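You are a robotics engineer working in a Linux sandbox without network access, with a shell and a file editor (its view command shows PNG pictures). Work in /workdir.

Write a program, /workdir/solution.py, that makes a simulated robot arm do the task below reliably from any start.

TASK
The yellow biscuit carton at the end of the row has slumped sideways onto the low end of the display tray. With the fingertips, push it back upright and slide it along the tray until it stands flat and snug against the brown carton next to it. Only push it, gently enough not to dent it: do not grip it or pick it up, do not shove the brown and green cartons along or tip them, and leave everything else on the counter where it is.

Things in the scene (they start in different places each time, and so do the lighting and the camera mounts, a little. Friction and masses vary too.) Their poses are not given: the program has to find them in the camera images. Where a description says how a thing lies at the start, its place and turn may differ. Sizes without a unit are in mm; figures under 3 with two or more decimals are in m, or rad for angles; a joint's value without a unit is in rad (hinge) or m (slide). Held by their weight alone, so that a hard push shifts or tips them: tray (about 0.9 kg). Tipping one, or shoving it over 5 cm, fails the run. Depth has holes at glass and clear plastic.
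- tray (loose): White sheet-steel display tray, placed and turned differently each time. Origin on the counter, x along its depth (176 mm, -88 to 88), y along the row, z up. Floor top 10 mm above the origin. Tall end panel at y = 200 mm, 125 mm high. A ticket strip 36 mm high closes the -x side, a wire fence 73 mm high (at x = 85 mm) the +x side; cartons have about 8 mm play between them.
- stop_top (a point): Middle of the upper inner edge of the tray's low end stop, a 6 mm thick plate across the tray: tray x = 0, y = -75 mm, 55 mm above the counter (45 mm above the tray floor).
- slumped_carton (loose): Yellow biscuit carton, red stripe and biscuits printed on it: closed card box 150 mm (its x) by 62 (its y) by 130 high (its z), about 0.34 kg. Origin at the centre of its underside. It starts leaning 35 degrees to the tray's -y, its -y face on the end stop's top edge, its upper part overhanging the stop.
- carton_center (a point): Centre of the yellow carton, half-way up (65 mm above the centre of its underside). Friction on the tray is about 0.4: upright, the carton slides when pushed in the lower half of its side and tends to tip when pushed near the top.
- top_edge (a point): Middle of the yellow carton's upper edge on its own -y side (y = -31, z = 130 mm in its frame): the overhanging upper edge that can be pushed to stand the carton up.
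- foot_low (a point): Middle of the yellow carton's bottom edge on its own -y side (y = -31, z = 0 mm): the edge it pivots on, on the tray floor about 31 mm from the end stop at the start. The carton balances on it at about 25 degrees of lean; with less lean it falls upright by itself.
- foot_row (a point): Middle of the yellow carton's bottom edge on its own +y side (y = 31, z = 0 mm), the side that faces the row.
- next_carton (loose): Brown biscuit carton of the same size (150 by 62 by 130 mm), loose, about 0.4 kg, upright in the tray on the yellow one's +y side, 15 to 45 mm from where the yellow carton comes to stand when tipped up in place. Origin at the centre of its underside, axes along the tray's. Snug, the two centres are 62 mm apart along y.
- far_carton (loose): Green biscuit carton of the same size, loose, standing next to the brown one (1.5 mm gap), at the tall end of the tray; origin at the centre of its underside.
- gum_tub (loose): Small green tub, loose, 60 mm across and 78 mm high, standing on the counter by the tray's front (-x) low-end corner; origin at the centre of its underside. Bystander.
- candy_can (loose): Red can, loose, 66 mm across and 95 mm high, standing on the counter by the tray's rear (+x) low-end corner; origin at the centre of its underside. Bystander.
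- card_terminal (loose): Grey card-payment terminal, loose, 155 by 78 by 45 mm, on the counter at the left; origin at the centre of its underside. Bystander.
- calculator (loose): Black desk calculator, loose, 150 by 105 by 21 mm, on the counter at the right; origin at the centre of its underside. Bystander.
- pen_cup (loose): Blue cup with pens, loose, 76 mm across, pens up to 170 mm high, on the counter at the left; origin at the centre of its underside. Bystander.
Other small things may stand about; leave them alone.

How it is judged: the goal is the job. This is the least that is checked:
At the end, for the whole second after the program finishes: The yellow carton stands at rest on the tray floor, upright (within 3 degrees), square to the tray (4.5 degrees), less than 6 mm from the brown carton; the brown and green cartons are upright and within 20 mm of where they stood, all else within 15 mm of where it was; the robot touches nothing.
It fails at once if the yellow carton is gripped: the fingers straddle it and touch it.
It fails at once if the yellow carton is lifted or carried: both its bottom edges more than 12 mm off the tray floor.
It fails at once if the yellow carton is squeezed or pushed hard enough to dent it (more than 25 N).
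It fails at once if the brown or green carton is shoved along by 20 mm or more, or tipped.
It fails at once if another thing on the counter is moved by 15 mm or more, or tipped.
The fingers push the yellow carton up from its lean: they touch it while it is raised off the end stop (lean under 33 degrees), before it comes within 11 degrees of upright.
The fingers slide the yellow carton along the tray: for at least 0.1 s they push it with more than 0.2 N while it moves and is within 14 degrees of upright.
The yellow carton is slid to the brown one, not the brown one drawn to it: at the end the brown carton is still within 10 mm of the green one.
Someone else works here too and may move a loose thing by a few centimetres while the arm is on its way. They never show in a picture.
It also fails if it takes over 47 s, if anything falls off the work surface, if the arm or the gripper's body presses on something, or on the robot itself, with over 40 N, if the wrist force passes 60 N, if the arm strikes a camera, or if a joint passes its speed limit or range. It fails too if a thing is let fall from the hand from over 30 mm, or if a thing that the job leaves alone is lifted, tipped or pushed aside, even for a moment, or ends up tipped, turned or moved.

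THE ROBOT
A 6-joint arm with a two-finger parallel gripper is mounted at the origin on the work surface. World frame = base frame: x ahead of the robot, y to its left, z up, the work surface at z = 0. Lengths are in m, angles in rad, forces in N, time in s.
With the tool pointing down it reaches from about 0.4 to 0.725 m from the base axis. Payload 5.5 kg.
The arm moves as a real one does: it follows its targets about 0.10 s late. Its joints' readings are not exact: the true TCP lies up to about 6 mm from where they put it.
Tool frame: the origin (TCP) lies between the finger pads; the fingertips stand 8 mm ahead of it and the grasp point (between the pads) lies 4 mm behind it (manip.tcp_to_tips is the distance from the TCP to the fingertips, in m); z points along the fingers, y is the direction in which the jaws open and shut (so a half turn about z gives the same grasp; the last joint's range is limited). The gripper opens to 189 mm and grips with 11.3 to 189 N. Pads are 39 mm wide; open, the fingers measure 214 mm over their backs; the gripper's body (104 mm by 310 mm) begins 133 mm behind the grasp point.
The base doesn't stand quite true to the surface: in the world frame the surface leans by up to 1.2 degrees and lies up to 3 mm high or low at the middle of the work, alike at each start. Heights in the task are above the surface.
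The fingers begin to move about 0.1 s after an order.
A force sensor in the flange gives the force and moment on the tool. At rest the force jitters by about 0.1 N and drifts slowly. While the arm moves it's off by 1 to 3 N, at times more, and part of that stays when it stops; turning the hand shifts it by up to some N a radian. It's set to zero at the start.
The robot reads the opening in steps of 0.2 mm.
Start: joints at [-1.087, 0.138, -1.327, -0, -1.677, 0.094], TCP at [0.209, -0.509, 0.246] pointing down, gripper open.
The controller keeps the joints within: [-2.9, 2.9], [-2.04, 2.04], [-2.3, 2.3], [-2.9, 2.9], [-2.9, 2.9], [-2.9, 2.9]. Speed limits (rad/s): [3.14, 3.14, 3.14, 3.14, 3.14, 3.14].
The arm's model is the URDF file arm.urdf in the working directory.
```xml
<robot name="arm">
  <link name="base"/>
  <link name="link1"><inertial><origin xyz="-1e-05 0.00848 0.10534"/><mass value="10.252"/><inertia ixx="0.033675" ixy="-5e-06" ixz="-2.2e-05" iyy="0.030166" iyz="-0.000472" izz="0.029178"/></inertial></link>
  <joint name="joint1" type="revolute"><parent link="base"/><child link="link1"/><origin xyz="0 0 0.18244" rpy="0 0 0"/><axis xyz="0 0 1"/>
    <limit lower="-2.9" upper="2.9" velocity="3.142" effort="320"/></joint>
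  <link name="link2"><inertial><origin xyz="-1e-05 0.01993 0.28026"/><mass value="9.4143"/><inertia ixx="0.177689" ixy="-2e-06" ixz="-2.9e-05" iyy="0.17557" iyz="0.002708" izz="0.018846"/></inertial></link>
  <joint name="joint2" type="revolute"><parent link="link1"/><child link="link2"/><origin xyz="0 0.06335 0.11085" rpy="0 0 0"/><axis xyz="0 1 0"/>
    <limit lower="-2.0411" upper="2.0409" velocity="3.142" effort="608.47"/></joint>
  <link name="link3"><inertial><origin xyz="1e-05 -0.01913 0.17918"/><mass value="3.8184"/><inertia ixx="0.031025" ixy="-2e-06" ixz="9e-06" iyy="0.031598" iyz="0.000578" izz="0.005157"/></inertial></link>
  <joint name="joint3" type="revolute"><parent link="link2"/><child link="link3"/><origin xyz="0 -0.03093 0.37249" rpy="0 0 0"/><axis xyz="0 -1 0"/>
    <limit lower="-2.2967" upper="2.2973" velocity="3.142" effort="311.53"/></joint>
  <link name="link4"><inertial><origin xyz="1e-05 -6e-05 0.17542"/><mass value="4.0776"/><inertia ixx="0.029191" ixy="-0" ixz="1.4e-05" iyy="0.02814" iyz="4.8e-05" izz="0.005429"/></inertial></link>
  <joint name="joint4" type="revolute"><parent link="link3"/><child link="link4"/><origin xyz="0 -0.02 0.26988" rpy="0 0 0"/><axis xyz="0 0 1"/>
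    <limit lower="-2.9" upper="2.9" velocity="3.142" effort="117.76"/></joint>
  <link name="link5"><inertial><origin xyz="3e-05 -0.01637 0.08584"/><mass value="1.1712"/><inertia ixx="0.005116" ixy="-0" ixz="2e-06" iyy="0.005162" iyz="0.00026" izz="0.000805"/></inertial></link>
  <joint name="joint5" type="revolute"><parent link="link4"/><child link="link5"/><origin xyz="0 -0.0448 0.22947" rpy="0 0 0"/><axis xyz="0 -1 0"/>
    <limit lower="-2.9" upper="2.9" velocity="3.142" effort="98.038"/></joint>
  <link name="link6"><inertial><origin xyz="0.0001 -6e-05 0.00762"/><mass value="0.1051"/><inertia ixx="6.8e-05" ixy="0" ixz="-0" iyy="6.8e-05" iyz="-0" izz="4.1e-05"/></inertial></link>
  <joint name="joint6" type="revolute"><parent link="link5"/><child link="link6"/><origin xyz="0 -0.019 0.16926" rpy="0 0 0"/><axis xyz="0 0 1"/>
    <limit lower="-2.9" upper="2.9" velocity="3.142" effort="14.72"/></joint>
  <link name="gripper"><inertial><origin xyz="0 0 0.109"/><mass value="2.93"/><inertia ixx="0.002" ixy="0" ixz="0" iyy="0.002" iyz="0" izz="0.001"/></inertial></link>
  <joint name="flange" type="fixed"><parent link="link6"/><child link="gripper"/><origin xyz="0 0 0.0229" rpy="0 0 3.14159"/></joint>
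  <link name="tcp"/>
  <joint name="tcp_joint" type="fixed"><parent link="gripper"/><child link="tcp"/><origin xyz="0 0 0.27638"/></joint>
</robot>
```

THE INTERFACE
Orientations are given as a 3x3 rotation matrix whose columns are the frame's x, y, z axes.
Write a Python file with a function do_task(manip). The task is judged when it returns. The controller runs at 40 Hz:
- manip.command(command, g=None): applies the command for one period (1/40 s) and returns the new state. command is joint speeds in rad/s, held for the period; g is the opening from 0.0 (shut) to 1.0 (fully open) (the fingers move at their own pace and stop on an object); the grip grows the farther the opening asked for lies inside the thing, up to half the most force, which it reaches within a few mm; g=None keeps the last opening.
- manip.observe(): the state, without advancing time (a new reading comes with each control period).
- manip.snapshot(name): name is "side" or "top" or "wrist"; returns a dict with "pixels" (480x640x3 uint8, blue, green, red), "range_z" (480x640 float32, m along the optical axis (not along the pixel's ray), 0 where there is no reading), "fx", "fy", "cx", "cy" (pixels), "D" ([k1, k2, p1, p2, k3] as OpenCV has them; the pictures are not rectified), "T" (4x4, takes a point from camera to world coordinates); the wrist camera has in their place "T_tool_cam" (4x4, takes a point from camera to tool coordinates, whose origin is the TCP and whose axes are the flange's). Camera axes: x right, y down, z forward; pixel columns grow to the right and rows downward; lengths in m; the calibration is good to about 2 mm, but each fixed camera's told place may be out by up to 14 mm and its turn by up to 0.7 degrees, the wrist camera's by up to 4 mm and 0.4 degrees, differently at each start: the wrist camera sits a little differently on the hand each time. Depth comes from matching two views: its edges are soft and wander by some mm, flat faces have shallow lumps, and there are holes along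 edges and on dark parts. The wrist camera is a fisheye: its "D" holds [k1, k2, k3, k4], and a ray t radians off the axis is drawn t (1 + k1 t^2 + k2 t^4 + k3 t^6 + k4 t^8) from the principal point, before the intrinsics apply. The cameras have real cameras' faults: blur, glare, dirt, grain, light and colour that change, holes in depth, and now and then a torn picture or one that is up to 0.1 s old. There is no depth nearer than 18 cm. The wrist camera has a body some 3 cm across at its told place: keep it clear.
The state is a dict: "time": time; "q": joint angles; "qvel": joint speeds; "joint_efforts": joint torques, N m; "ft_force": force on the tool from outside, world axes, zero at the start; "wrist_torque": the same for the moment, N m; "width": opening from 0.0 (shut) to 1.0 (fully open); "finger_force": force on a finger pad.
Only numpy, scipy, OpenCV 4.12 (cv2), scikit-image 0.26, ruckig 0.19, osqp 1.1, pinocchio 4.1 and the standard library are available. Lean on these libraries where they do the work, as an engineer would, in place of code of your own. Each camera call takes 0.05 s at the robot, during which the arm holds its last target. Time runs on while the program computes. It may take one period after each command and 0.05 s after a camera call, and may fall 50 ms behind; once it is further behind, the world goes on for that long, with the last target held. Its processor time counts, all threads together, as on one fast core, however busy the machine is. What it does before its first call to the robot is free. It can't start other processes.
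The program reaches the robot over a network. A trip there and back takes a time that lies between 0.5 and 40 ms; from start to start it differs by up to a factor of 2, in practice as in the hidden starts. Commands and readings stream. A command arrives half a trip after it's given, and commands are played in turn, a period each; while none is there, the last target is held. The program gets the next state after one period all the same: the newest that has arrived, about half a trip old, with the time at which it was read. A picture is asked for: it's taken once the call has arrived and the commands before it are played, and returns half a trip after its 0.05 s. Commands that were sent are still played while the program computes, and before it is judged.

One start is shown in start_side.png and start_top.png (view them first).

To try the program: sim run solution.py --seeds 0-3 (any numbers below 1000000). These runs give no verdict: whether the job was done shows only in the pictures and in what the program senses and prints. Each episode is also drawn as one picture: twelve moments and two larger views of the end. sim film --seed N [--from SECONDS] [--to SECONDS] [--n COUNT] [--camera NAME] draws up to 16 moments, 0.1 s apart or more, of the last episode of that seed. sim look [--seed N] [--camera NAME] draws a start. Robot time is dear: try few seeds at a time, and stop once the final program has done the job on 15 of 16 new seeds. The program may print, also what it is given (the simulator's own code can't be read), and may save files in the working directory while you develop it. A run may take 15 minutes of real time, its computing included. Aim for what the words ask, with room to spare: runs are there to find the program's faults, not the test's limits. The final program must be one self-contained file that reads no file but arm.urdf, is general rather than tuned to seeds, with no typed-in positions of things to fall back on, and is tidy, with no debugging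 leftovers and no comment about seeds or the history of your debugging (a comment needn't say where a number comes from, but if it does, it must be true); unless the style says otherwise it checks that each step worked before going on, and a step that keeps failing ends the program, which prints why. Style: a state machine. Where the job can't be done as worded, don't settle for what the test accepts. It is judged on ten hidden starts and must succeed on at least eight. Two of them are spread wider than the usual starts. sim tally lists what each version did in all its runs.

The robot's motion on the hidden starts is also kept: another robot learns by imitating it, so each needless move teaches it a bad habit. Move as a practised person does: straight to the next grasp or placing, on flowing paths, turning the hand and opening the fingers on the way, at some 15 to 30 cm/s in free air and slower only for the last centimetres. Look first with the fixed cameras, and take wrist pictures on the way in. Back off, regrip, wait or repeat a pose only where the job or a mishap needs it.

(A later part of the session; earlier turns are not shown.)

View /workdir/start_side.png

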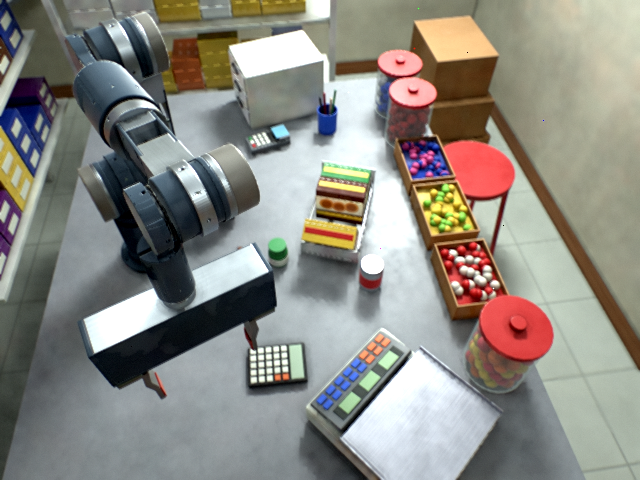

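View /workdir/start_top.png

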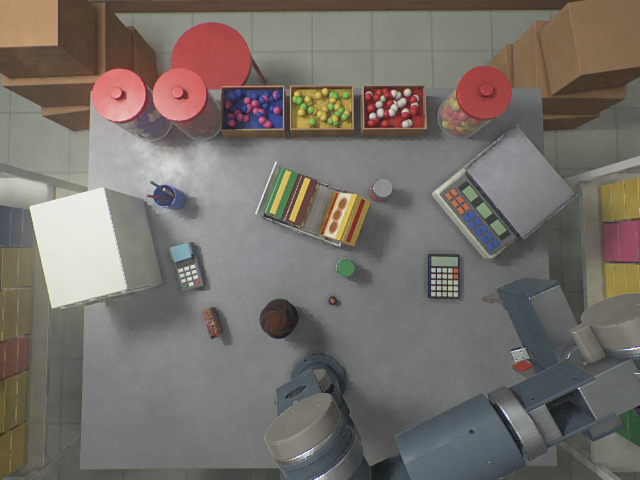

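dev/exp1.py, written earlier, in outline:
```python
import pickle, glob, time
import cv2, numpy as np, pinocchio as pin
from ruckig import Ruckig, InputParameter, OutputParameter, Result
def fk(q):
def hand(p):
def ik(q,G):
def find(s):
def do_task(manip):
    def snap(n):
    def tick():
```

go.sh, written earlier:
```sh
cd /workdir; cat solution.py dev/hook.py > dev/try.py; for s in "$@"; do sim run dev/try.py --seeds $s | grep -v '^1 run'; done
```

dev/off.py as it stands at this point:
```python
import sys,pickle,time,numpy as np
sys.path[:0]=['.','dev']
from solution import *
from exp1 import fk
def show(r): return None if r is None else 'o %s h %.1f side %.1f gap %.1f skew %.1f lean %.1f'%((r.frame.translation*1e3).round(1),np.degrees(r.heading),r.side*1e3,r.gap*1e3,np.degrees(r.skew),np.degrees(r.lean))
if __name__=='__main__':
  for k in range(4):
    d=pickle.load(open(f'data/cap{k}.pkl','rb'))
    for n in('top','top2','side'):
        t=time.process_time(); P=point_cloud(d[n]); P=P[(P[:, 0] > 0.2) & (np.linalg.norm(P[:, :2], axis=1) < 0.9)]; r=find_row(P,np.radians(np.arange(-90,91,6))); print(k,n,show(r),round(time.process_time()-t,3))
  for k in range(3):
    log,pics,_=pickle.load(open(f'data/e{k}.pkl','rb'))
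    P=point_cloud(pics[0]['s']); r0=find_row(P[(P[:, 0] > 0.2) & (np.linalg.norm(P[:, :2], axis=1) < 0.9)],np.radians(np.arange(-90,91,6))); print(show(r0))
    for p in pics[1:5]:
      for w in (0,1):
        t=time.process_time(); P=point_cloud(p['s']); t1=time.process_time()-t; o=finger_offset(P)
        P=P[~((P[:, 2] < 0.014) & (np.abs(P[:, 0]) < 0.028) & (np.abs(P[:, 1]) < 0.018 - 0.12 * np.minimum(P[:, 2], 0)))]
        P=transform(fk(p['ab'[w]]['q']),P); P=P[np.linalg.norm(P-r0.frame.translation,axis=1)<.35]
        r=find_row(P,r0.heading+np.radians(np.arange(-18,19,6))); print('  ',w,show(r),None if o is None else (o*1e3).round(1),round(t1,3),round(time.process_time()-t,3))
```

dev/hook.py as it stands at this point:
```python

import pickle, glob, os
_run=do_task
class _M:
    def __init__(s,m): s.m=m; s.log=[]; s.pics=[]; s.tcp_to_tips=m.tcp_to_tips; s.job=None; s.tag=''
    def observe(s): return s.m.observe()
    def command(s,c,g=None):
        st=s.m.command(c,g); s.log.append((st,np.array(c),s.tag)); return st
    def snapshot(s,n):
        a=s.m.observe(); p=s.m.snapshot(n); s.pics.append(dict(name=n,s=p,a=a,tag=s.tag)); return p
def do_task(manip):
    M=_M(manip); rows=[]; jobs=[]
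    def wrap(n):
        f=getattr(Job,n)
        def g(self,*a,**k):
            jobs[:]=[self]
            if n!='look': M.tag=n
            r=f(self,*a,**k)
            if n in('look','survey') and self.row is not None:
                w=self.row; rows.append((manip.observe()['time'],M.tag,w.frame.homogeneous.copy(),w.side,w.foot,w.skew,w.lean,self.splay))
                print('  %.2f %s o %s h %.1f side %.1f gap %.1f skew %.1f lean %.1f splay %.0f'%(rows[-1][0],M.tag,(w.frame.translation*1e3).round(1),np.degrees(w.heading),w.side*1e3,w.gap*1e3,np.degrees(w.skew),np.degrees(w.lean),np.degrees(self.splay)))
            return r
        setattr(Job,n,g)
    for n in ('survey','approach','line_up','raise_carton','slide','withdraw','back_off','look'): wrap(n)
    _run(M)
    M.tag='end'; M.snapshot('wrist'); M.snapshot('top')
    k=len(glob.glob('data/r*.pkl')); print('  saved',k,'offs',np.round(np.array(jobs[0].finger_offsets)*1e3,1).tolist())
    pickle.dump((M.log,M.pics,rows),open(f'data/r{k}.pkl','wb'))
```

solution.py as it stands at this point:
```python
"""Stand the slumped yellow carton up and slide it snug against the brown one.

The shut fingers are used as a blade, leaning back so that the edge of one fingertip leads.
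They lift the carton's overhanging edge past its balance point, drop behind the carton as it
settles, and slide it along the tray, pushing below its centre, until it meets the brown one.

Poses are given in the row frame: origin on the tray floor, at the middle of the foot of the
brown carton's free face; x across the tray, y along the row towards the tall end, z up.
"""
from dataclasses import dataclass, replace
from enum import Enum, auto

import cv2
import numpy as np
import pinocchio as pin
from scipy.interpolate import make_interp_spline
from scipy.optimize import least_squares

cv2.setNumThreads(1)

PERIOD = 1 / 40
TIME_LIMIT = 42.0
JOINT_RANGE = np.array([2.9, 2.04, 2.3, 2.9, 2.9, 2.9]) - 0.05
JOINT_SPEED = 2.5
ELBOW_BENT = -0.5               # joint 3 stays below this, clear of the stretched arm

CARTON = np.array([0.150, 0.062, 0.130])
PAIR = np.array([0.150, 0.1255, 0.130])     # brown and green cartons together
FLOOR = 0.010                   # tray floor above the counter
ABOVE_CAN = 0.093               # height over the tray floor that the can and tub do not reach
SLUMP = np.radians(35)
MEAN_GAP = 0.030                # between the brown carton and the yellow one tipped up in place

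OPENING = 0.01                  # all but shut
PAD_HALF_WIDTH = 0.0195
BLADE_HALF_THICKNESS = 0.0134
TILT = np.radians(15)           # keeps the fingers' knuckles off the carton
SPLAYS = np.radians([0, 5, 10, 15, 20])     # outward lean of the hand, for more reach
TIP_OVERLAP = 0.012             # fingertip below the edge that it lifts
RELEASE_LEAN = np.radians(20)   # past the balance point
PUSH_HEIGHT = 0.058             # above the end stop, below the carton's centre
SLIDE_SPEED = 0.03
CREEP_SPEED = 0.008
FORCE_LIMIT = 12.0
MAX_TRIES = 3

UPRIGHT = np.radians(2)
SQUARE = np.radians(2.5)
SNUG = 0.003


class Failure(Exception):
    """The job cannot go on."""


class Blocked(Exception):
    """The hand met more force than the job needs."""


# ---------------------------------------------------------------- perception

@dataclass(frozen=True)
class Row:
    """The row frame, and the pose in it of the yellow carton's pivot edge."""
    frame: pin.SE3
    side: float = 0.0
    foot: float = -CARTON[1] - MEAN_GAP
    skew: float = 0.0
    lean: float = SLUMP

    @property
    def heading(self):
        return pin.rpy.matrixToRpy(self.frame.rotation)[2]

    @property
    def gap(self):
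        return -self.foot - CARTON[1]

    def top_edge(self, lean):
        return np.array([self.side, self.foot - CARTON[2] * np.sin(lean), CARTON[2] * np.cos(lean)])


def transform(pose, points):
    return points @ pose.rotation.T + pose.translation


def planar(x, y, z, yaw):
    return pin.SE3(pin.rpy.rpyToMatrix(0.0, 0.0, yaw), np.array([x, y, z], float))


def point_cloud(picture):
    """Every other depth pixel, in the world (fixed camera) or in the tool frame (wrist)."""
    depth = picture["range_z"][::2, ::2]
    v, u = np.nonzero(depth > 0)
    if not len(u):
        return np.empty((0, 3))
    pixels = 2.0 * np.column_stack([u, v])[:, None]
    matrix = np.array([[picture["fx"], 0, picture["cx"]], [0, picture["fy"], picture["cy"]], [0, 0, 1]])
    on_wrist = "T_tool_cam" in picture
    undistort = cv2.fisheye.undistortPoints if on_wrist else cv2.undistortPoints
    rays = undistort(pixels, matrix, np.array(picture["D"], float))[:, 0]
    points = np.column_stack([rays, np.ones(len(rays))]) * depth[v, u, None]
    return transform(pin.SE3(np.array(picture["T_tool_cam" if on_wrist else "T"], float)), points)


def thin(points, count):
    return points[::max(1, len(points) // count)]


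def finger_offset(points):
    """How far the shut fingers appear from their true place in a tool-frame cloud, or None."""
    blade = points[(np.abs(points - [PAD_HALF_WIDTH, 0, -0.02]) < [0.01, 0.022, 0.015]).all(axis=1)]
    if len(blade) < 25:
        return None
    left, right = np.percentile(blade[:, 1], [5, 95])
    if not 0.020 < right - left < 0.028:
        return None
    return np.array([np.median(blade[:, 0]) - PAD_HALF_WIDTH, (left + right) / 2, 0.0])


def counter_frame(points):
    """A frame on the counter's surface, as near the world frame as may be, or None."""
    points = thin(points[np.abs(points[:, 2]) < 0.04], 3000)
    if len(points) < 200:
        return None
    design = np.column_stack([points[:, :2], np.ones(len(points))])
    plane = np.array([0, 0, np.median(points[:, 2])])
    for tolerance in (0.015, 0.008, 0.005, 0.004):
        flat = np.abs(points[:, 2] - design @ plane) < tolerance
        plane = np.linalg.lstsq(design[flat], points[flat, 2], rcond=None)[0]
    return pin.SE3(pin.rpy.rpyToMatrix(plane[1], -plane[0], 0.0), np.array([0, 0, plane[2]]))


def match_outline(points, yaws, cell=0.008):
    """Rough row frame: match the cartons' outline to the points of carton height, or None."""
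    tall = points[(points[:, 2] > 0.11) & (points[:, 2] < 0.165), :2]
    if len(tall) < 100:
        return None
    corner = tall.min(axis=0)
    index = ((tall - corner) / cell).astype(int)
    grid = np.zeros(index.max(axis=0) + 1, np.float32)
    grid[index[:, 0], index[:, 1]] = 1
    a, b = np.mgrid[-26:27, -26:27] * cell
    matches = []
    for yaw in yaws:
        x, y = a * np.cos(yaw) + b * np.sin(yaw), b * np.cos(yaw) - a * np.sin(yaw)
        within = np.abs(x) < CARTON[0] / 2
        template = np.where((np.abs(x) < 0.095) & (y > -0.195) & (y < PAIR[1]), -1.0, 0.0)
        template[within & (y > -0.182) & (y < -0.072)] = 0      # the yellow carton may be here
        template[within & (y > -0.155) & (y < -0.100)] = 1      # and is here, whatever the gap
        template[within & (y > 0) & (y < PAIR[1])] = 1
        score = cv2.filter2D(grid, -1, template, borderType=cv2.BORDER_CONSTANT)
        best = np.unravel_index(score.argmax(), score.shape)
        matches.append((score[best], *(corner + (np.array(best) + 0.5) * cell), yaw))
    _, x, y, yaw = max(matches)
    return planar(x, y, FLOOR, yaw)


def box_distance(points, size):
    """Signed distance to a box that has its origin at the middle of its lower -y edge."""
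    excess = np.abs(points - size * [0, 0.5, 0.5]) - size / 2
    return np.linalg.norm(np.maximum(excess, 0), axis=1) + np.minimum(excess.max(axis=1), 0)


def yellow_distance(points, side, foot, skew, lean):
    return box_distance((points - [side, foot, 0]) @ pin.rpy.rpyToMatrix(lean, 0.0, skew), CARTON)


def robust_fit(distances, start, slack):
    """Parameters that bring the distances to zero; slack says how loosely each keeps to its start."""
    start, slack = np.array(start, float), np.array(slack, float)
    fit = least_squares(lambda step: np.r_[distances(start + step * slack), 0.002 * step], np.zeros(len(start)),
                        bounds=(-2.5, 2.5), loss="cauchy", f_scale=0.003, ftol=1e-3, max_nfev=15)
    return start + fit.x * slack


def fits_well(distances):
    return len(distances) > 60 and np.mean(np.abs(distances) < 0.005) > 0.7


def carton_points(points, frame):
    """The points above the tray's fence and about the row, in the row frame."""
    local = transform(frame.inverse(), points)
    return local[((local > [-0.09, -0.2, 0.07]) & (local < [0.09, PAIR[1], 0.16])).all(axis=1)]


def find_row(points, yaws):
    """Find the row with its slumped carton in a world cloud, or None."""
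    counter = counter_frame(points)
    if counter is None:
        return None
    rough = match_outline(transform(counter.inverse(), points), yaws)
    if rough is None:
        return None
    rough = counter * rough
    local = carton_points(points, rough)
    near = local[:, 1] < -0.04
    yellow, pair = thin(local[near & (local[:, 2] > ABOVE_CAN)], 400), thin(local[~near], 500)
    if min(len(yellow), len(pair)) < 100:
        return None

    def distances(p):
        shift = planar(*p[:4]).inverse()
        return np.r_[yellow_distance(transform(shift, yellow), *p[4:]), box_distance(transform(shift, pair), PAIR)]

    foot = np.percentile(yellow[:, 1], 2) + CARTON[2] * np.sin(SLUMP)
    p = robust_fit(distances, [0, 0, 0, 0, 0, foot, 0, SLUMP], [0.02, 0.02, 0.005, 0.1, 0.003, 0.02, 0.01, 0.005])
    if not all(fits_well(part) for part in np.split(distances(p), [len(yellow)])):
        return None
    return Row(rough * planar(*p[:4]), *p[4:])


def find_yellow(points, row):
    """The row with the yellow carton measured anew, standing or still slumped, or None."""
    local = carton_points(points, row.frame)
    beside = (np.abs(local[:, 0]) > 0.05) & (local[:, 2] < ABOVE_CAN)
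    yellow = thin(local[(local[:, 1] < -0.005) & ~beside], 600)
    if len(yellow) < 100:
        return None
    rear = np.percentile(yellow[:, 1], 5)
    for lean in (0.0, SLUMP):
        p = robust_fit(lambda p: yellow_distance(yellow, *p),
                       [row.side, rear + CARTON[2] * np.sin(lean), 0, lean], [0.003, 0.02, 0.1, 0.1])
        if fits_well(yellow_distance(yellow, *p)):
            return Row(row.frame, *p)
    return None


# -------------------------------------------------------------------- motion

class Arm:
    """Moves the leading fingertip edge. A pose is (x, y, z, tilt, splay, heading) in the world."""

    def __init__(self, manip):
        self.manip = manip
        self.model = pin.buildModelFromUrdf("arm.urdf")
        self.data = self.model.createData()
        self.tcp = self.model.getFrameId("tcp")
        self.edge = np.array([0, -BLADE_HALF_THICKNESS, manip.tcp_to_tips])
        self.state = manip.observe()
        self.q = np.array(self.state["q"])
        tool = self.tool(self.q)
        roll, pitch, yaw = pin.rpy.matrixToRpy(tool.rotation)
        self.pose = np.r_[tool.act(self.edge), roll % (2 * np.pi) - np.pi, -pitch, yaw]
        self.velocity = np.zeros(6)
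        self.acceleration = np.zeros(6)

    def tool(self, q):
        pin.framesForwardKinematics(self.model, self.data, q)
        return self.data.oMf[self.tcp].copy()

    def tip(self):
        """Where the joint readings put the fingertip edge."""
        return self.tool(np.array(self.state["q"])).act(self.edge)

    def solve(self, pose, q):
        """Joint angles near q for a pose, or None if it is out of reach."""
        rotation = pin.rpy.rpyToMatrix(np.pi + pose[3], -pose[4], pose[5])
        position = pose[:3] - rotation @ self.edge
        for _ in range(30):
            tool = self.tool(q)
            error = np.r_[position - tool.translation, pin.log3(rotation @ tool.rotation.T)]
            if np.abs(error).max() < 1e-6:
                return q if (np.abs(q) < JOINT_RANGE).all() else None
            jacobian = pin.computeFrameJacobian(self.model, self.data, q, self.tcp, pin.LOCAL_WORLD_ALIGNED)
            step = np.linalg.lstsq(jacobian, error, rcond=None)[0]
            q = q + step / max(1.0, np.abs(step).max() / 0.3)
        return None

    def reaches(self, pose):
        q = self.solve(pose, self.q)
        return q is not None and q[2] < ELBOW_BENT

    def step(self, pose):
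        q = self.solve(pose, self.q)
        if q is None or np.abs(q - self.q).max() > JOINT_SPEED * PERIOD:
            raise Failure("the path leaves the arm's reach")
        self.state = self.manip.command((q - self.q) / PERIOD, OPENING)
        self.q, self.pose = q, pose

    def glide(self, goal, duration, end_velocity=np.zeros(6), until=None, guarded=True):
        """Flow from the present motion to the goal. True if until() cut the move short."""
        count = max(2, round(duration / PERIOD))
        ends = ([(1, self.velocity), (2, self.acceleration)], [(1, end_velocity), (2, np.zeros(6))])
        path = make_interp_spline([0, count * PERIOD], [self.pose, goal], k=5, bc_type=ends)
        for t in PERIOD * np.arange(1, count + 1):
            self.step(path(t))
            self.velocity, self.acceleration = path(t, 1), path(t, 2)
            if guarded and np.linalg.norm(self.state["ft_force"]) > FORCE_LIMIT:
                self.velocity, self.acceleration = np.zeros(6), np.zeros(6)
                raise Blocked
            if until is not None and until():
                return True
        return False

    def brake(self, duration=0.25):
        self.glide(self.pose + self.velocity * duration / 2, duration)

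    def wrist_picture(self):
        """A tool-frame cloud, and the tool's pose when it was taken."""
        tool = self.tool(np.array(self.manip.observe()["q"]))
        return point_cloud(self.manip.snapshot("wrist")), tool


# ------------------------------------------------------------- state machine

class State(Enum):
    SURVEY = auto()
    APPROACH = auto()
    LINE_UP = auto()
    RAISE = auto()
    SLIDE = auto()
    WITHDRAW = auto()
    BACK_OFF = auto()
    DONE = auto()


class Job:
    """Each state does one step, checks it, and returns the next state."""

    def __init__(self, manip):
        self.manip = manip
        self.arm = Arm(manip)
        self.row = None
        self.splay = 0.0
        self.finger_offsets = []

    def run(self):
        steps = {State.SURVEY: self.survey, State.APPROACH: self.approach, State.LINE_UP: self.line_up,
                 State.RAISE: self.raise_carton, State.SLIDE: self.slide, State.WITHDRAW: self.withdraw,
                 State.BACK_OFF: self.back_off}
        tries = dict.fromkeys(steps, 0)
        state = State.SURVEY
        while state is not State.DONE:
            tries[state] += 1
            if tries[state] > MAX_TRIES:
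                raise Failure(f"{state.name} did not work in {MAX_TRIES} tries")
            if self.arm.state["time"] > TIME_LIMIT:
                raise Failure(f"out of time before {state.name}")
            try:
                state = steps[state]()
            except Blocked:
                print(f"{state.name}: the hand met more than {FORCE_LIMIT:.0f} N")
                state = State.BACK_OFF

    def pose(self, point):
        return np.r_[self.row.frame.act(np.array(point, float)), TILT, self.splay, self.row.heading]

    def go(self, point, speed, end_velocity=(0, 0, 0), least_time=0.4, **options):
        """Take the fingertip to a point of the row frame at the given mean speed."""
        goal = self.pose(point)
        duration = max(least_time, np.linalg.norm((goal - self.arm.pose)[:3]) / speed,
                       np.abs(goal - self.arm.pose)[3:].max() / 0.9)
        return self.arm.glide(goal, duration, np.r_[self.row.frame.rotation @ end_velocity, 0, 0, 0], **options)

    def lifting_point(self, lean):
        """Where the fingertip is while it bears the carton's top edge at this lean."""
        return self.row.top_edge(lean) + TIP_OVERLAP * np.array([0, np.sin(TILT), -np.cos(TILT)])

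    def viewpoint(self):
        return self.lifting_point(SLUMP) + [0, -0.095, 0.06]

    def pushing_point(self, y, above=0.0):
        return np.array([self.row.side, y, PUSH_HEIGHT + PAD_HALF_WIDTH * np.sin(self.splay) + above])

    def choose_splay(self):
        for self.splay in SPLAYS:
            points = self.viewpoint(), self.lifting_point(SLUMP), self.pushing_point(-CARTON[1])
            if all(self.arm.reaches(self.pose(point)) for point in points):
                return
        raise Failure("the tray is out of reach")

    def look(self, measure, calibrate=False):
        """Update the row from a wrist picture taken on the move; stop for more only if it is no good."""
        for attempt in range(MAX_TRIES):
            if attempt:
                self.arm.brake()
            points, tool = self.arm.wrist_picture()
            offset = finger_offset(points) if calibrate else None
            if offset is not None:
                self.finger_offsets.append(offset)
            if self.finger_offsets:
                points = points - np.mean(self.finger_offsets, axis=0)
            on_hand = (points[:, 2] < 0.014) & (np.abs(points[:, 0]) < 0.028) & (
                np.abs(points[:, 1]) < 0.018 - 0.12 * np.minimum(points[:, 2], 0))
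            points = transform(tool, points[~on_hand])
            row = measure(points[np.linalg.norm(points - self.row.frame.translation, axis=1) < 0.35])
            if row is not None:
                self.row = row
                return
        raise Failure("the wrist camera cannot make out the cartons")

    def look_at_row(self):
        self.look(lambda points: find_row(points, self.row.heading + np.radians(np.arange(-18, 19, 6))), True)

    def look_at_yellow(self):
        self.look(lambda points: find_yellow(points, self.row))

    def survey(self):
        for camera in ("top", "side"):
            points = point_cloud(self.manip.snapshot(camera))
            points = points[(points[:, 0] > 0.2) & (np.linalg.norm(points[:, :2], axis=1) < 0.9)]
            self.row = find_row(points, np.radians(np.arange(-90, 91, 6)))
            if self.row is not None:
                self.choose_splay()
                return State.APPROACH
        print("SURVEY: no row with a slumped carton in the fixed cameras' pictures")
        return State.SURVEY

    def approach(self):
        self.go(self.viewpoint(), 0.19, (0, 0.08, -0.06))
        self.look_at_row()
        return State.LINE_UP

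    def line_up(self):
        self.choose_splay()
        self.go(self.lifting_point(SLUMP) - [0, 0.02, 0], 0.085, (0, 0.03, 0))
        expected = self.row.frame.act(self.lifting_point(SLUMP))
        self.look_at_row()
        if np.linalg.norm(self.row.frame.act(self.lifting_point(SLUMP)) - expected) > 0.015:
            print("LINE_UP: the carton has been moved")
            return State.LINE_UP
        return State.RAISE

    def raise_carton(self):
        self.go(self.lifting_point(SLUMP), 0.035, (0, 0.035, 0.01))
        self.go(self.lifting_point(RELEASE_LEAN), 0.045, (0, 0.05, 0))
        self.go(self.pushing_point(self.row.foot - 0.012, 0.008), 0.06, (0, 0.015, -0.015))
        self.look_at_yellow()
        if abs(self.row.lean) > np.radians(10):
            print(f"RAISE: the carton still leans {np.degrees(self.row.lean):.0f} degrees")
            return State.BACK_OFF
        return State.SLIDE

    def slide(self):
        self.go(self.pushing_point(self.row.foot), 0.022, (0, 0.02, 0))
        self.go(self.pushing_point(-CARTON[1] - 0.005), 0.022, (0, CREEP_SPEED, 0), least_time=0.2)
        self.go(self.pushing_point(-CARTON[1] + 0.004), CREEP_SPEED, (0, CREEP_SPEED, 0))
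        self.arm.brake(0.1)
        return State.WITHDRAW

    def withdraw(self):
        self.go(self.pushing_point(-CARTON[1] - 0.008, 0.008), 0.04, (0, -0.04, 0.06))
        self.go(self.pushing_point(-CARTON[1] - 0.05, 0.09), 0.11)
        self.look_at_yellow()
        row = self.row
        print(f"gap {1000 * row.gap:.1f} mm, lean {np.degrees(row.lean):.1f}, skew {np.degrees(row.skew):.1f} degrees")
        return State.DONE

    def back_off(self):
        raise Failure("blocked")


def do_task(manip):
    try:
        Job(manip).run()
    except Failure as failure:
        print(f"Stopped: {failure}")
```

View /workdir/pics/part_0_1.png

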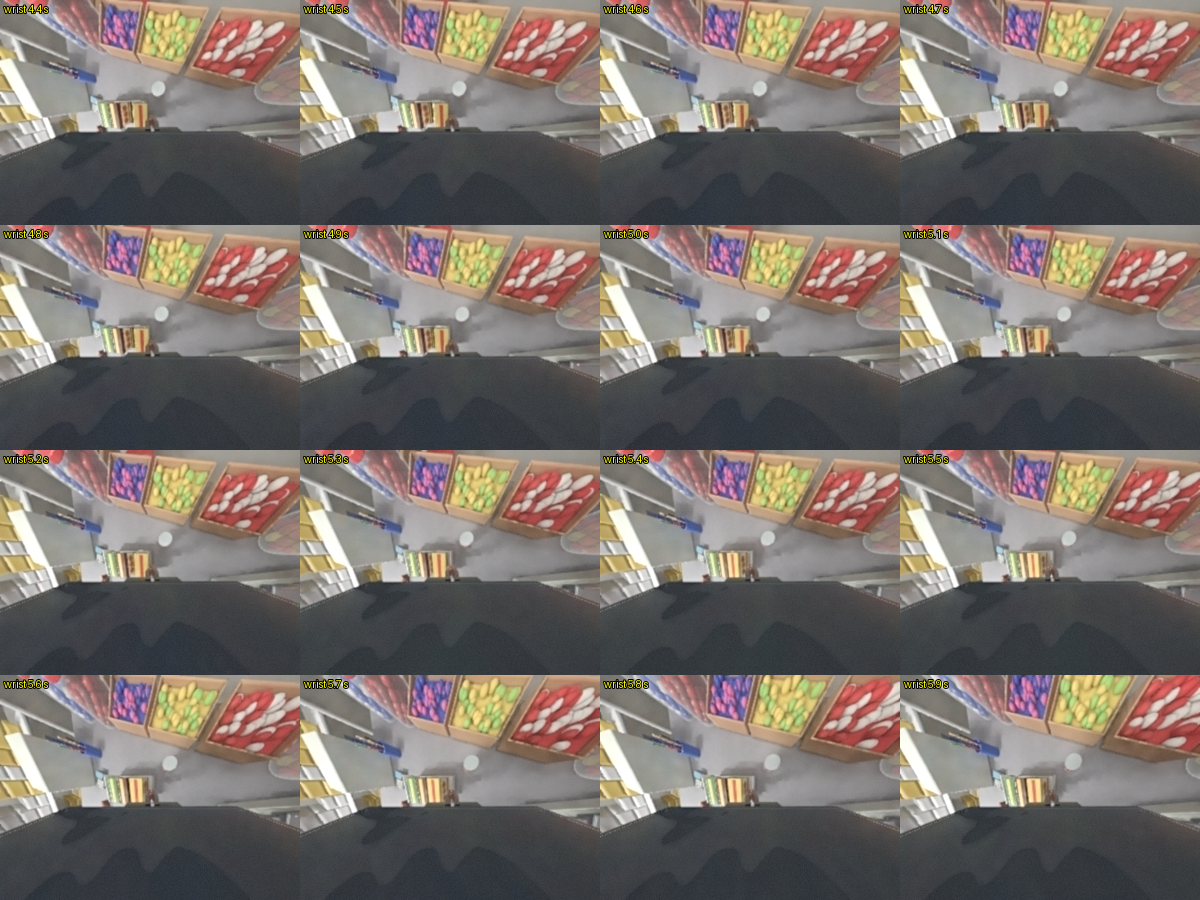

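```bash
cd /workdir; python - <<'E'
s=open('solution.py').read()
a=s.index("def yellow_distance"); b=s.index("# -------------------------------------------------------------------- motion")
s=s[:a]+'''def yellow_distance(points, side, foot, skew, lean):
    rocked_up = CARTON[1] * max(0.0, -np.sin(lean))
    return box_distance((points - [side, foot, rocked_up]) @ pin.rpy.rpyToMatrix(lean, 0.0, skew), CARTON)


def fit_row(points, frame, lean):
    """Fit the cartons to a world cloud, from a rough row frame and lean. None if they do not fit."""
    local = transform(frame.inverse(), points)
    local = local[((local > [-0.09, -0.2, ABOVE_STOP]) & (local < [0.09, PAIR[1] + 0.008, 0.16])).all(axis=1)]
    local = thin(local[(local[:, 2] > ABOVE_CAN) | (np.abs(local[:, 0]) < 0.05)], 600)
    if np.count_nonzero(local[:, 2] > ABOVE_CAN) < 200:
        return None
    foot = np.percentile(local[local[:, 2] > ABOVE_CAN, 1], 2) + CARTON[2] * np.sin(lean)
    # The frame's x, y, z and yaw, then the yellow carton's side, foot, skew and lean.
    start = np.array([0, 0, 0, 0, 0, foot, 0, lean])
    slack = np.array([0.02, 0.02, 0.005, 0.1, 0.003, 0.02, 0.05, 0.05])

    def distances(step):
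        p = start + step * slack
        shifted = transform(planar(*p[:4]).inverse(), local)
        return np.abs([yellow_distance(shifted, *p[4:]), box_distance(shifted, PAIR)])

    step = least_squares(lambda step: np.r_[distances(step).min(axis=0), 0.002 * step], np.zeros(len(start)),
                         bounds=(-2.5, 2.5), loss="cauchy", f_scale=0.003, ftol=1e-3, max_nfev=15).x
    on_box = distances(step) < 0.005
    if on_box.any(axis=0).mean() < 0.8 or on_box.mean(axis=1).min() < 0.12:
        return None
    p = start + step * slack
    return Row(frame * planar(*p[:4]), *p[4:])


def find_slumped_row(points, yaws):
    """Search a world cloud for the row with its slumped carton. None if it is not there."""
    counter = counter_frame(points)
    if counter is None:
        return None
    rough = match_outline(transform(counter.inverse(), points), yaws)
    row = None if rough is None else fit_row(points, counter * rough, SLUMP)
    return row if row is not None and row.slumped else None


def track_row(points, known):
    """Measure the row again where it was, the yellow carton standing or slumped. None if it is not there."""
    row = fit_row(points, known.frame, 0.0) or fit_row(points, known.frame, SLUMP)
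    if row is not None and np.linalg.norm(row.frame.translation - known.frame.translation) < 0.005:
        return replace(row, frame=known.frame)      # measured while the brown carton's face was in full view
    return row


'''+s[b:]
s=s.replace('''    side: float = 0.0
    foot: float = -CARTON[1] - MEAN_GAP
    skew: float = 0.0
    lean: float = SLUMP
''','''    side: float     # x of the edge's middle
    foot: float     # y of the edge's middle
    skew: float     # turn about z
    lean: float     # towards the end stop
''').replace('''        return -self.foot - CARTON[1]
''','''        return -self.foot - CARTON[1]

    @property
    def slumped(self):
        return self.lean > np.radians(25)
''')
s=s.replace("MEAN_GAP = 0.030                # between the brown carton and the yellow one tipped up in place\n","")
s=s.replace("ABOVE_CAN = 0.093 ","ABOVE_STOP = 0.055              # height over the tray floor that the end stop does not reach\nABOVE_CAN = 0.093 ",1)
a=s.index("SLIDE_SPEED"); b=s.index("class Failure")
s=s[:a]+'''CREEP_SPEED = 0.007
CREEP_FROM, CREEP_TO = -0.004, 0.005        # about the place where the cartons should meet
MEETING_FORCE = 0.9             # rise in the push when the brown carton's friction joins in
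PUSH_FORCE_LIMIT = 9.0          # change of force within one move near the cartons
TRAVEL_FORCE_LIMIT = 20.0       # the same in free air, where the sensor is further off
MAX_TRIES = 3

UPRIGHT = np.radians(2.5)
SQUARE = np.radians(3)
SNUG = 0.0035


'''+s[b:]

a=s.index("    def glide("); b=s.index("    def brake(")
s=s[:a]+'''    def glide(self, goal, duration, end_velocity=np.zeros(6), until=None, force_limit=PUSH_FORCE_LIMIT):
        """Flow from the present motion to the goal, or until until() is true."""
        count = max(2, round(duration / PERIOD))
        ends = ([(1, self.velocity), (2, self.acceleration)], [(1, end_velocity), (2, np.zeros(6))])
        path = make_interp_spline([0, count * PERIOD], [self.pose, goal], k=5, bc_type=ends)
        force_before = self.force()
        for t in PERIOD * np.arange(1, count + 1):
            self.step(path(t))
            self.velocity, self.acceleration = path(t, 1), path(t, 2)
            if np.linalg.norm(self.force() - force_before) > force_limit:
                self.velocity, self.acceleration = np.zeros(6), np.zeros(6)
                raise Blocked
            if until is not None and until():
                return

'''+s[b:]
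s=s.replace('''        self.q, self.pose = q, pose
''','''        self.forces.append(self.state["ft_force"])
        self.q, self.pose = q, pose
''').replace('''        self.q = np.array(self.state["q"])
''','''        self.forces = [self.state["ft_force"]]
        self.q = np.array(self.state["q"])
''').replace('''    def solve(self''','''    def force(self):
        return np.median(self.forces[-3:], axis=0)

    def force_step(self):
        """The force now, less the force over the moments before."""
        return self.force() - np.median(self.forces[-16:-4], axis=0)

    def solve(self''')
s=s.replace("    RAISE = auto()\n","    RAISE = auto()\n    GET_BEHIND = auto()\n")
s=s.replace('''State.RAISE: self.raise_carton, State.SLIDE: self.slide, State.WITHDRAW: self.withdraw,
                 State.BACK_OFF: self.back_off}''','''State.RAISE: self.raise_carton, State.GET_BEHIND: self.get_behind, State.SLIDE: self.slide,
                 State.WITHDRAW: self.withdraw, State.BACK_OFF: self.back_off}''')
s=s.replace('''the hand met more than {FORCE_LIMIT:.0f} N")''','''the hand is blocked")''')
a=s.index("    def look_at_row("); b=s.index("def do_task")
s=s[:a]+'''    def look_for_slumped_row(self):
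        yaws = self.row.heading + np.radians(np.arange(-18, 19, 6))
        self.look(lambda points: find_slumped_row(points, yaws), calibrate=True)

    def look_again(self):
        self.look(lambda points: track_row(points, self.row))

    def survey(self):
        for camera in ("top", "side"):
            points = point_cloud(self.manip.snapshot(camera))
            points = points[(points[:, 0] > 0.2) & (np.linalg.norm(points[:, :2], axis=1) < 0.9)]
            self.row = find_slumped_row(points, np.radians(np.arange(-90, 91, 6)))
            if self.row is not None:
                return State.APPROACH
        print("SURVEY: no row with a slumped carton in the fixed cameras' pictures")
        return State.SURVEY

    def approach(self):
        self.choose_splay()
        self.go(self.viewpoint(), 0.19, (0, 0.09, -0.06), force_limit=TRAVEL_FORCE_LIMIT)
        self.look_for_slumped_row()
        return State.LINE_UP

    def line_up(self):
        self.choose_splay()
        self.go(self.lifting_point(SLUMP) - [0, 0.02, 0], 0.095, (0, 0.035, 0))
        expected = self.row.frame.act(self.lifting_point(SLUMP))
        self.look_for_slumped_row()
        if np.linalg.norm(self.row.frame.act(self.lifting_point(SLUMP)) - expected) > 0.015:
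            print("LINE_UP: the carton has been moved")
            return State.LINE_UP
        return State.RAISE

    def raise_carton(self):
        """Lift the top edge along its arc. GET_BEHIND checks the result once the carton has settled."""
        self.go(self.lifting_point(SLUMP), 0.04, (0, 0.04, 0.012))
        self.go(self.lifting_point(RELEASE_LEAN), 0.045, (0, 0.045, 0))
        return State.GET_BEHIND

    def get_behind(self):
        self.go(self.pushing_point(self.row.foot - 0.012, 0.008), 0.06, (0, 0.018, -0.015))
        self.look_again()
        if self.row.slumped:
            print("GET_BEHIND: the carton is still slumped")
            return State.BACK_OFF
        return State.SLIDE

    def slide(self):
        """Push to where the cartons should meet, and stop as soon as the brown one is felt."""
        snug = -CARTON[1]
        along = self.row.frame.rotation[:, 1]

        def cartons_meet():
            near = self.row.frame.actInv(self.arm.tip())[1] > snug + CREEP_FROM / 2
            return near and -self.arm.force_step() @ along > MEETING_FORCE

        if self.row.gap > 0.01:
            self.go(self.pushing_point(self.row.foot), 0.025, (0, 0.025, 0))
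        self.go(self.pushing_point(snug + CREEP_FROM), 0.024, (0, CREEP_SPEED, 0))
        self.go(self.pushing_point(snug + CREEP_TO), CREEP_SPEED, (0, CREEP_SPEED, 0), until=cartons_meet)
        return State.WITHDRAW

    def withdraw(self):
        self.go(self.tip_in_row() + [0, -0.007, 0.003], 0.03, (0, -0.05, 0.05), least_time=0.25)
        self.go(self.pushing_point(-CARTON[1] - 0.075, 0.1), 0.13)
        self.look_again()
        row = self.row
        found = f"gap {1000 * row.gap:.1f} mm, lean {np.degrees(row.lean):.1f} deg, skew {np.degrees(row.skew):.1f} deg"
        if row.gap < SNUG and abs(row.lean) < UPRIGHT and abs(row.skew) < SQUARE:
            print(f"Done: {found}")
            return State.DONE
        print(f"WITHDRAW: not yet snug: {found}")
        return State.BACK_OFF if row.slumped else State.GET_BEHIND

    def back_off(self):
        self.go(self.tip_in_row() + [0, -0.012, 0.012], 0.04, (0, -0.04, 0.04), force_limit=np.inf)
        self.go(self.viewpoint(), 0.12)
        self.look(lambda points: self.search_near(points) or track_row(points, self.row))
        return State.LINE_UP if self.row.slumped else State.GET_BEHIND


'''+s[b:]
s=s.replace('''    def look_for_slumped_row(self):
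        yaws = self.row.heading + np.radians(np.arange(-18, 19, 6))
        self.look(lambda points: find_slumped_row(points, yaws), calibrate=True)
''','''    def search_near(self, points):
        return find_slumped_row(points, self.row.heading + np.radians(np.arange(-18, 19, 6)))

    def look_for_slumped_row(self):
        self.look(self.search_near, calibrate=True)
''')
s=s.replace('''    def lifting_point(''','''    def tip_in_row(self):
        return self.row.frame.actInv(self.arm.pose[:3])

    def lifting_point(''')
open('solution.py','w').write(s)
E
sed -i "s/'raise_carton','slide'/'raise_carton','get_behind','slide'/" dev/hook.py
cat > dev/replay.py <<'E'
import sys,pickle,time,numpy as np
sys.path[:0]=['.','dev']
import solution as S
from solution import *
from exp1 import fk
def show(r): return None if r is None else 'o %s h %.1f side %.1f gap %.1f skew %.1f lean %.1f'%((r.frame.translation*1e3).round(1),np.degrees(r.heading),r.side*1e3,r.gap*1e3,np.degrees(r.skew),np.degrees(r.lean))
class M:
    tcp_to_tips=.008
    def observe(s): return s.p['a']
    def snapshot(s,n): return s.p['s']
def replay(k,verbose=True):
    log,pics,rows=pickle.load(open(f'data/r{k}.pkl','rb')); m=M(); m.p=pics[0]; j=Job(m); j.arm.brake=lambda:None
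    for p in pics:
        m.p=p; t=time.process_time(); raw=[]
        try:
            if p['name']!='wrist':
                if p['tag']=='end': continue
                j.survey()
            elif p['tag'] in('approach','line_up'): j.look_for_slumped_row()
            else: j.look(lambda P:(raw.append(fit_row(P,j.row.frame,0.)),j.row)[1]); t=time.process_time(); j.look_again()
        except Failure as e: print('FAIL',e)
        if verbose: print(k,p['tag'][:8].ljust(8),show(j.row),'%.3f'%(time.process_time()-t),*[j.row.frame.actInv(r.frame.translation).round(4)*1e3 for r in raw if r])
if __name__=='__main__':
    for k in sys.argv[1:]: replay(k)
E
OMP_NUM_THREADS=1 python dev/replay.py 0 1 2; sed -i 's/find_row/find_slumped_row/g' dev/off.py;  OMP_NUM_THREADS=1 python dev/off.py | head -12
```

```text
0 survey   o [547.3  34.4  17.4] h -23.8 side -2.8 gap 41.2 skew 1.2 lean 34.9 0.074
0 approach o [536.   35.   13.9] h -22.2 side 1.3 gap 42.4 skew 0.0 lean 35.6 0.038
0 line_up  o [535.4  34.7  12.1] h -22.3 side 1.8 gap 42.6 skew -0.2 lean 35.1 0.029
0 raise_ca o [535.4  34.7  12.1] h -22.3 side 1.5 gap 39.7 skew 0.2 lean 0.3 0.012 [ 0.7 -0.1 -0.7]
0 withdraw o [535.4  34.7  12.1] h -22.3 side 0.7 gap -3.5 skew -0.4 lean -0.4 0.016 [ 0.6 -0.3 -1.1]
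0 end      o [535.4  34.7  12.1] h -22.3 side 2.6 gap -1.7 skew 1.4 lean 0.2 0.013 [ 0.2  2.5 -1. ]
1 survey   o [521.2  88.7   5.6] h 21.8 side -4.3 gap 13.1 skew -1.2 lean 36.5 0.063
1 approach o [524.4  69.5  10.2] h 20.2 side -1.4 gap 16.1 skew 0.3 lean 35.1 0.024
1 line_up  o [523.6  68.8   9.6] h 20.4 side -0.8 gap 15.7 skew 0.5 lean 35.3 0.024
1 raise_ca o [523.6  68.8   9.6] h 20.4 side -0.9 gap 13.5 skew 0.1 lean 0.1 0.012 [ 0.2 -0.2 -0.4]
1 withdraw o [523.6  68.8   9.6] h 20.4 side -1.1 gap -4.2 skew 0.2 lean -0.2 0.012 [ 0.  -0.2 -1. ]
1 end      o [523.6  68.8   9.6] h 20.4 side -0.9 gap -0.9 skew 0.2 lean -0.3 0.015 [-0.1  2.9 -0.9]
2 survey   o [661.1 -24.3  -2.9] h -20.2 side -1.3 gap 29.5 skew -1.1 lean 37.1 0.068
2 approach o [664.3 -24.6  10.3] h -19.7 side -0.3 gap 30.4 skew 0.2 lean 35.2 0.024
2 line_up  o [663.7 -24.    8.9] h -19.5 side 0.8 gap 30.7 skew 0.2 lean 35.2 0.023
2 raise_ca o [663.7 -24.    8.9] h -19.5 side -0.5 gap 29.0 skew 0.3 lean 0.2 0.012 [ 1.6  0.2 -0.1]
2 withdraw o [663.7 -24.    8.9] h -19.5 side 0.3 gap -0.1 skew 0.1 lean -0.3 0.019 [ 0.3  4.6 -0.8]
2 end      o [663.7 -24.    8.9] h -19.5 side -0.5 gap -3.3 skew 0.2 lean 0.1 0.020 [ 0.7  1.8 -0.6]
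0 top o [547.3  34.4  17.4] h -23.8 side -2.8 gap 41.2 skew 1.2 lean 34.9 0.117
0 top2 o [550.7  35.4  17.6] h -21.8 side 0.8 gap 44.9 skew 0.8 lean 34.0 0.106
0 side o [523.9  35.3  11.1] h -22.9 side 3.6 gap 41.5 skew 3.0 lean 34.3 0.094
1 top o [521.2  88.7   5.6] h 21.8 side -4.3 gap 13.1 skew -1.2 lean 36.5 0.102
1 top2 o [520.6  91.5   5.9] h 22.6 side -6.6 gap 14.8 skew -3.0 lean 36.8 0.11
1 side o [528.   63.4  -1.4] h 16.4 side 1.4 gap 17.1 skew 6.5 lean 34.3 0.086
2 top o [580.7  91.6  22. ] h -17.9 side -0.8 gap 32.5 skew 0.2 lean 36.1 0.094
2 top2 o [579.7  92.2  21.5] h -17.8 side 0.9 gap 31.1 skew -0.3 lean 36.6 0.095
2 side o [575.6 104.1  14.1] h -18.2 side 3.0 gap 29.8 skew -0.4 lean 38.3 0.09
3 top o [546.   19.1  14.2] h 2.5 side 0.0 gap 18.4 skew 0.5 lean 35.5 0.067
3 top2 o [545.1  18.3  13.9] h 2.1 side 0.4 gap 16.5 skew 1.0 lean 35.6 0.072
3 side o [554.8  29.3  -3.8] h 5.2 side -7.0 gap 24.4 skew -3.4 lean 32.3 0.072
```

```bash
cd /workdir; python - <<'E'
s=open('solution.py').read()
s=s.replace('''        return np.abs([yellow_distance(shifted, *p[4:]), box_distance(shifted, PAIR)])

    step = least_squares(lambda step: np.r_[distances(step).min(axis=0), 0.002 * step], np.zeros(len(start)),
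                         bounds=(-2.5, 2.5), loss="cauchy", f_scale=0.003, ftol=1e-3, max_nfev=15).x
    on_box = distances(step) < 0.005
''','''        return np.array([yellow_distance(shifted, *p[4:]), box_distance(shifted, PAIR)])

    step = least_squares(lambda step: np.r_[distances(step).min(axis=0), 0.002 * step], np.zeros(len(start)),
                         bounds=(-2.5, 2.5), loss="cauchy", f_scale=0.003, ftol=1e-4, max_nfev=20).x
    on_box = np.abs(distances(step)) < 0.005
''').replace('''    rocked_up = CARTON[1] * max(0.0, -np.sin(lean))
''','''    rocked_up = CARTON[1] * np.logaddexp(0.0, -lean / 0.003) * 0.003      # on its far edge when lean < 0
''')
open('solution.py','w').write(s)
E
OMP_NUM_THREADS=1 python dev/replay.py 0 1 2
```

```text
0 survey   o [547.6  34.5  17.5] h -23.6 side -3.3 gap 41.3 skew 1.0 lean 34.9 0.072
0 approach o [536.3  34.8  13.9] h -22.0 side 0.7 gap 42.6 skew -0.2 lean 35.5 0.025
0 line_up  o [535.4  34.7  12.1] h -22.3 side 1.8 gap 42.5 skew -0.2 lean 35.1 0.031
0 raise_ca o [535.4  34.7  12.1] h -22.3 side 1.7 gap 44.2 skew -0.1 lean -2.4 0.015 [ 0.6 -0.2 -1.2]
0 withdraw o [535.4  34.7  12.1] h -22.3 side 0.6 gap -3.6 skew -0.5 lean -0.4 0.015 [ 0.6 -0.3 -1.1]
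0 end      o [535.4  34.7  12.1] h -22.3 side 2.8 gap 0.6 skew 1.3 lean -1.0 0.020 [ 0.1  2.8 -1.1]
1 survey   o [521.2  88.7   5.6] h 21.8 side -4.4 gap 13.1 skew -1.3 lean 36.5 0.059
1 approach o [524.   69.4  10.2] h 20.2 side -1.3 gap 16.1 skew 0.3 lean 35.1 0.024
1 line_up  o [523.6  68.8   9.6] h 20.4 side -0.8 gap 15.8 skew 0.5 lean 35.2 0.028
1 raise_ca o [523.6  68.8   9.6] h 20.4 side -1.0 gap 14.1 skew -0.1 lean -0.3 0.015 [ 0.2 -0.2 -0.5]
1 withdraw o [523.6  68.8   9.6] h 20.4 side -0.6 gap -3.9 skew 0.4 lean -0.2 0.011 [-0.3  0.1 -1.1]
1 end      o [523.6  68.8   9.6] h 20.4 side -0.7 gap 0.7 skew 0.4 lean -0.3 0.016 [-0.2  4.5 -0.9]
2 survey   o [661.1 -24.3  -2.9] h -20.2 side -1.3 gap 29.5 skew -1.1 lean 37.1 0.065
2 approach o [664.3 -24.6  10.3] h -19.7 side -0.3 gap 30.4 skew 0.2 lean 35.2 0.023
2 line_up  o [663.7 -24.    8.9] h -19.5 side 0.8 gap 30.7 skew 0.2 lean 35.2 0.023
2 raise_ca o [663.7 -24.    8.9] h -19.5 side -0.6 gap 32.2 skew 0.0 lean -1.7 0.012 [ 1.5  0.2 -0.5]
2 withdraw o [665.8 -19.2   8.1] h -19.5 side 0.2 gap 0.5 skew 0.1 lean -0.3 0.013 [0. 0. 0.]
2 end      o [665.8 -19.2   8.1] h -19.5 side -1.0 gap 2.4 skew -0.3 lean -0.4 0.016 [1.1 1.5 0.2]
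```

```bash
cd /workdir; sed -i 's/PAIR\[1\] + 0.008, 0.16/PAIR[1] - 0.015, 0.16/' solution.py; OMP_NUM_THREADS=1 python dev/replay.py 0 1 2; bash dev/go.sh 2 3 5 6
```

```text
0 survey   o [549.7  35.8  17.7] h -22.1 side -7.3 gap 43.1 skew -0.5 lean 35.0 0.080
0 approach o [536.3  34.8  14. ] h -22.0 side 0.6 gap 42.4 skew -0.0 lean 35.5 0.043
0 line_up  o [535.2  34.7  12.1] h -22.3 side 2.1 gap 42.4 skew 0.0 lean 35.4 0.026
0 raise_ca o [535.2  34.7  12.1] h -22.3 side 1.5 gap 44.5 skew -0.0 lean -2.5 0.016 [ 0.4 -0.1 -1.1]
0 withdraw o [535.2  34.7  12.1] h -22.3 side 0.9 gap -3.2 skew -0.5 lean -0.6 0.015 [ 0.5 -0.2 -1.1]
0 end      o [535.2  34.7  12.1] h -22.3 side 2.6 gap -3.3 skew 1.2 lean -0.8 0.012 [ 0.3 -0.5 -1. ]
1 survey   o [519.8  91.1   5.7] h 21.5 side -3.6 gap 15.8 skew -1.0 lean 36.6 0.069
1 approach o [524.4  69.5  10.2] h 20.1 side -1.5 gap 16.4 skew 0.7 lean 34.6 0.031
1 line_up  o [523.6  68.9   9.6] h 20.4 side -0.8 gap 15.9 skew 0.4 lean 35.1 0.028
1 raise_ca o [523.6  68.9   9.6] h 20.4 side -1.2 gap 14.0 skew -0.1 lean -0.2 0.012 [ 0.3 -0.3 -0.5]
1 withdraw o [523.6  68.9   9.6] h 20.4 side -0.5 gap -2.6 skew 0.7 lean -0.3 0.012 [-0.1  1.1 -1.1]
1 end      o [523.6  68.9   9.6] h 20.4 side 0.1 gap -3.6 skew 1.1 lean -0.4 0.012 [-0.3 -0.1 -1. ]
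2 survey   o [661.4 -22.6  -2.9] h -20.6 side -0.3 gap 31.2 skew -0.6 lean 37.1 0.073
2 approach o [663.8 -24.4  10.3] h -19.8 side 0.3 gap 30.5 skew 0.3 lean 35.1 0.029
2 line_up  o [663.5 -23.9   8.8] h -19.3 side 0.8 gap 31.1 skew 0.2 lean 34.9 0.024
2 raise_ca o [663.5 -23.9   8.8] h -19.3 side -0.7 gap 32.2 skew -0.1 lean -1.7 0.014 [ 1.8  0.2 -0.5]
2 withdraw o [663.5 -23.9   8.8] h -19.3 side 0.6 gap -4.8 skew 0.2 lean -0.3 0.014 [ 0.4 -0.1 -0.8]
2 end      o [663.5 -23.9   8.8] h -19.3 side -0.2 gap -4.7 skew -0.2 lean -0.3 0.012 [ 0.5 -0.3 -0.6]
seed 2: ran (10.85 s)
  peaks (forces smoothed over 0.04 s; joint_speed as a share of its limit): {'wrist_N': 3.86, 'joint_speed': 0.14}
  printed:
      0.05 survey o [581.5  92.2  22.1] h -17.4 side -2.2 gap 33.3 skew -0.3 lean 36.1 splay 0
      2.48 approach o [564.2  90.3   8.4] h -18.5 side 3.0 gap 34.2 skew -0.5 lean 34.8 splay 0
      3.58 line_up o [564.6  90.7   7.6] h -19.1 side 2.5 gap 34.3 skew -0.2 lean 35.0 splay 0
      5.82 get_behind o [564.6  90.7   7.6] h -19.1 side 2.9 gap 36.2 skew 0.3 lean -0.5 splay 0
      9.44 withdraw o [564.6  90.7   7.6] h -19.1 side 0.3 gap 1.6 skew -0.6 lean -0.4 splay 0
    Done: gap 1.6 mm, lean -0.4 deg, skew -0.6 deg
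      saved 3 offs [[-3.4, 0.8, 0.0], [-3.4, 1.1, 0.0]]
seed 2 drawn, picture: /workdir/pics/film_12_2.png
seed 3: ran (10.42 s)
  peaks (forces smoothed over 0.04 s; joint_speed as a share of its limit): {'wrist_N': 3.83, 'joint_speed': 0.17}
  printed:
      0.05 survey o [547.8  22.7  14.2] h 4.5 side -4.9 gap 21.8 skew -1.6 lean 35.5 splay 0
      2.46 approach o [540.5  28.2  13.5] h 3.3 side -2.9 gap 17.8 skew 0.3 lean 34.8 splay 0
      3.61 line_up o [540.4  28.9  12.2] h 3.3 side -2.6 gap 17.5 skew -0.0 lean 35.3 splay 0
      5.84 get_behind o [540.4  28.9  12.2] h 3.3 side -3.4 gap 17.7 skew 0.2 lean 0.1 splay 0
      9.02 withdraw o [540.4  28.9  12.2] h 3.3 side -1.6 gap 0.2 skew 0.7 lean -0.3 splay 0
    Done: gap 0.2 mm, lean -0.3 deg, skew 0.7 deg
      saved 4 offs [[-0.3, -0.7, 0.0], [-0.5, 0.3, 0.0]]
seed 3 drawn, picture: /workdir/pics/film_13_3.png
seed 5: ran (11.65 s)
  peaks (forces smoothed over 0.04 s; joint_speed as a share of its limit): {'wrist_N': 3.01, 'joint_speed': 0.13}
  printed:
      0.05 survey o [651.8  60.7   4.7] h -11.1 side 2.5 gap 43.6 skew -2.4 lean 36.1 splay 0
      2.68 approach o [649.7  60.   10.6] h -10.0 side -1.0 gap 43.5 skew -0.3 lean 35.3 splay 0
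      3.71 line_up o [649.7  60.8   9.2] h -10.1 side -0.6 gap 43.6 skew -0.2 lean 35.5 splay 0
      5.94 get_behind o [649.7  60.8   9.2] h -10.1 side 0.1 gap 45.5 skew 0.3 lean -2.3 splay 0
      10.24 withdraw o [649.7  60.8   9.2] h -10.1 side -1.0 gap -1.1 skew -0.5 lean -0.2 splay 0
    Done: gap -1.1 mm, lean -0.2 deg, skew -0.5 deg
      saved 5 offs [[2.7, 0.9, 0.0], [2.5, 0.9, 0.0]]
seed 5 drawn, picture: /workdir/pics/film_14_5.png
seed 6: ran (10.0 s)
  peaks (forces smoothed over 0.04 s; joint_speed as a share of its limit): {'wrist_N': 2.77, 'joint_speed': 0.16}
  printed:
      0.05 survey o [446.   89.5   8.7] h -5.1 side 2.2 gap 16.2 skew -1.0 lean 36.2 splay 0
      2.28 approach o [444.8  95.8  12.3] h -5.8 side 4.3 gap 18.4 skew 0.0 lean 35.3 splay 0
      3.36 line_up o [445.1  95.6  11.1] h -6.0 side 3.1 gap 18.9 skew 0.1 lean 34.7 splay 0
      5.54 get_behind o [445.1  95.6  11.1] h -6.0 side 1.3 gap 18.6 skew -0.3 lean -0.4 splay 0
      8.59 withdraw o [445.1  95.6  11.1] h -6.0 side 2.1 gap 1.5 skew -0.9 lean -0.3 splay 0
    Done: gap 1.5 mm, lean -0.3 deg, skew -0.9 deg
      saved 6 offs [[-0.6, 1.5, 0.0], [-0.8, 1.8, 0.0]]
seed 6 drawn, picture: /workdir/pics/film_15_6.png
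```

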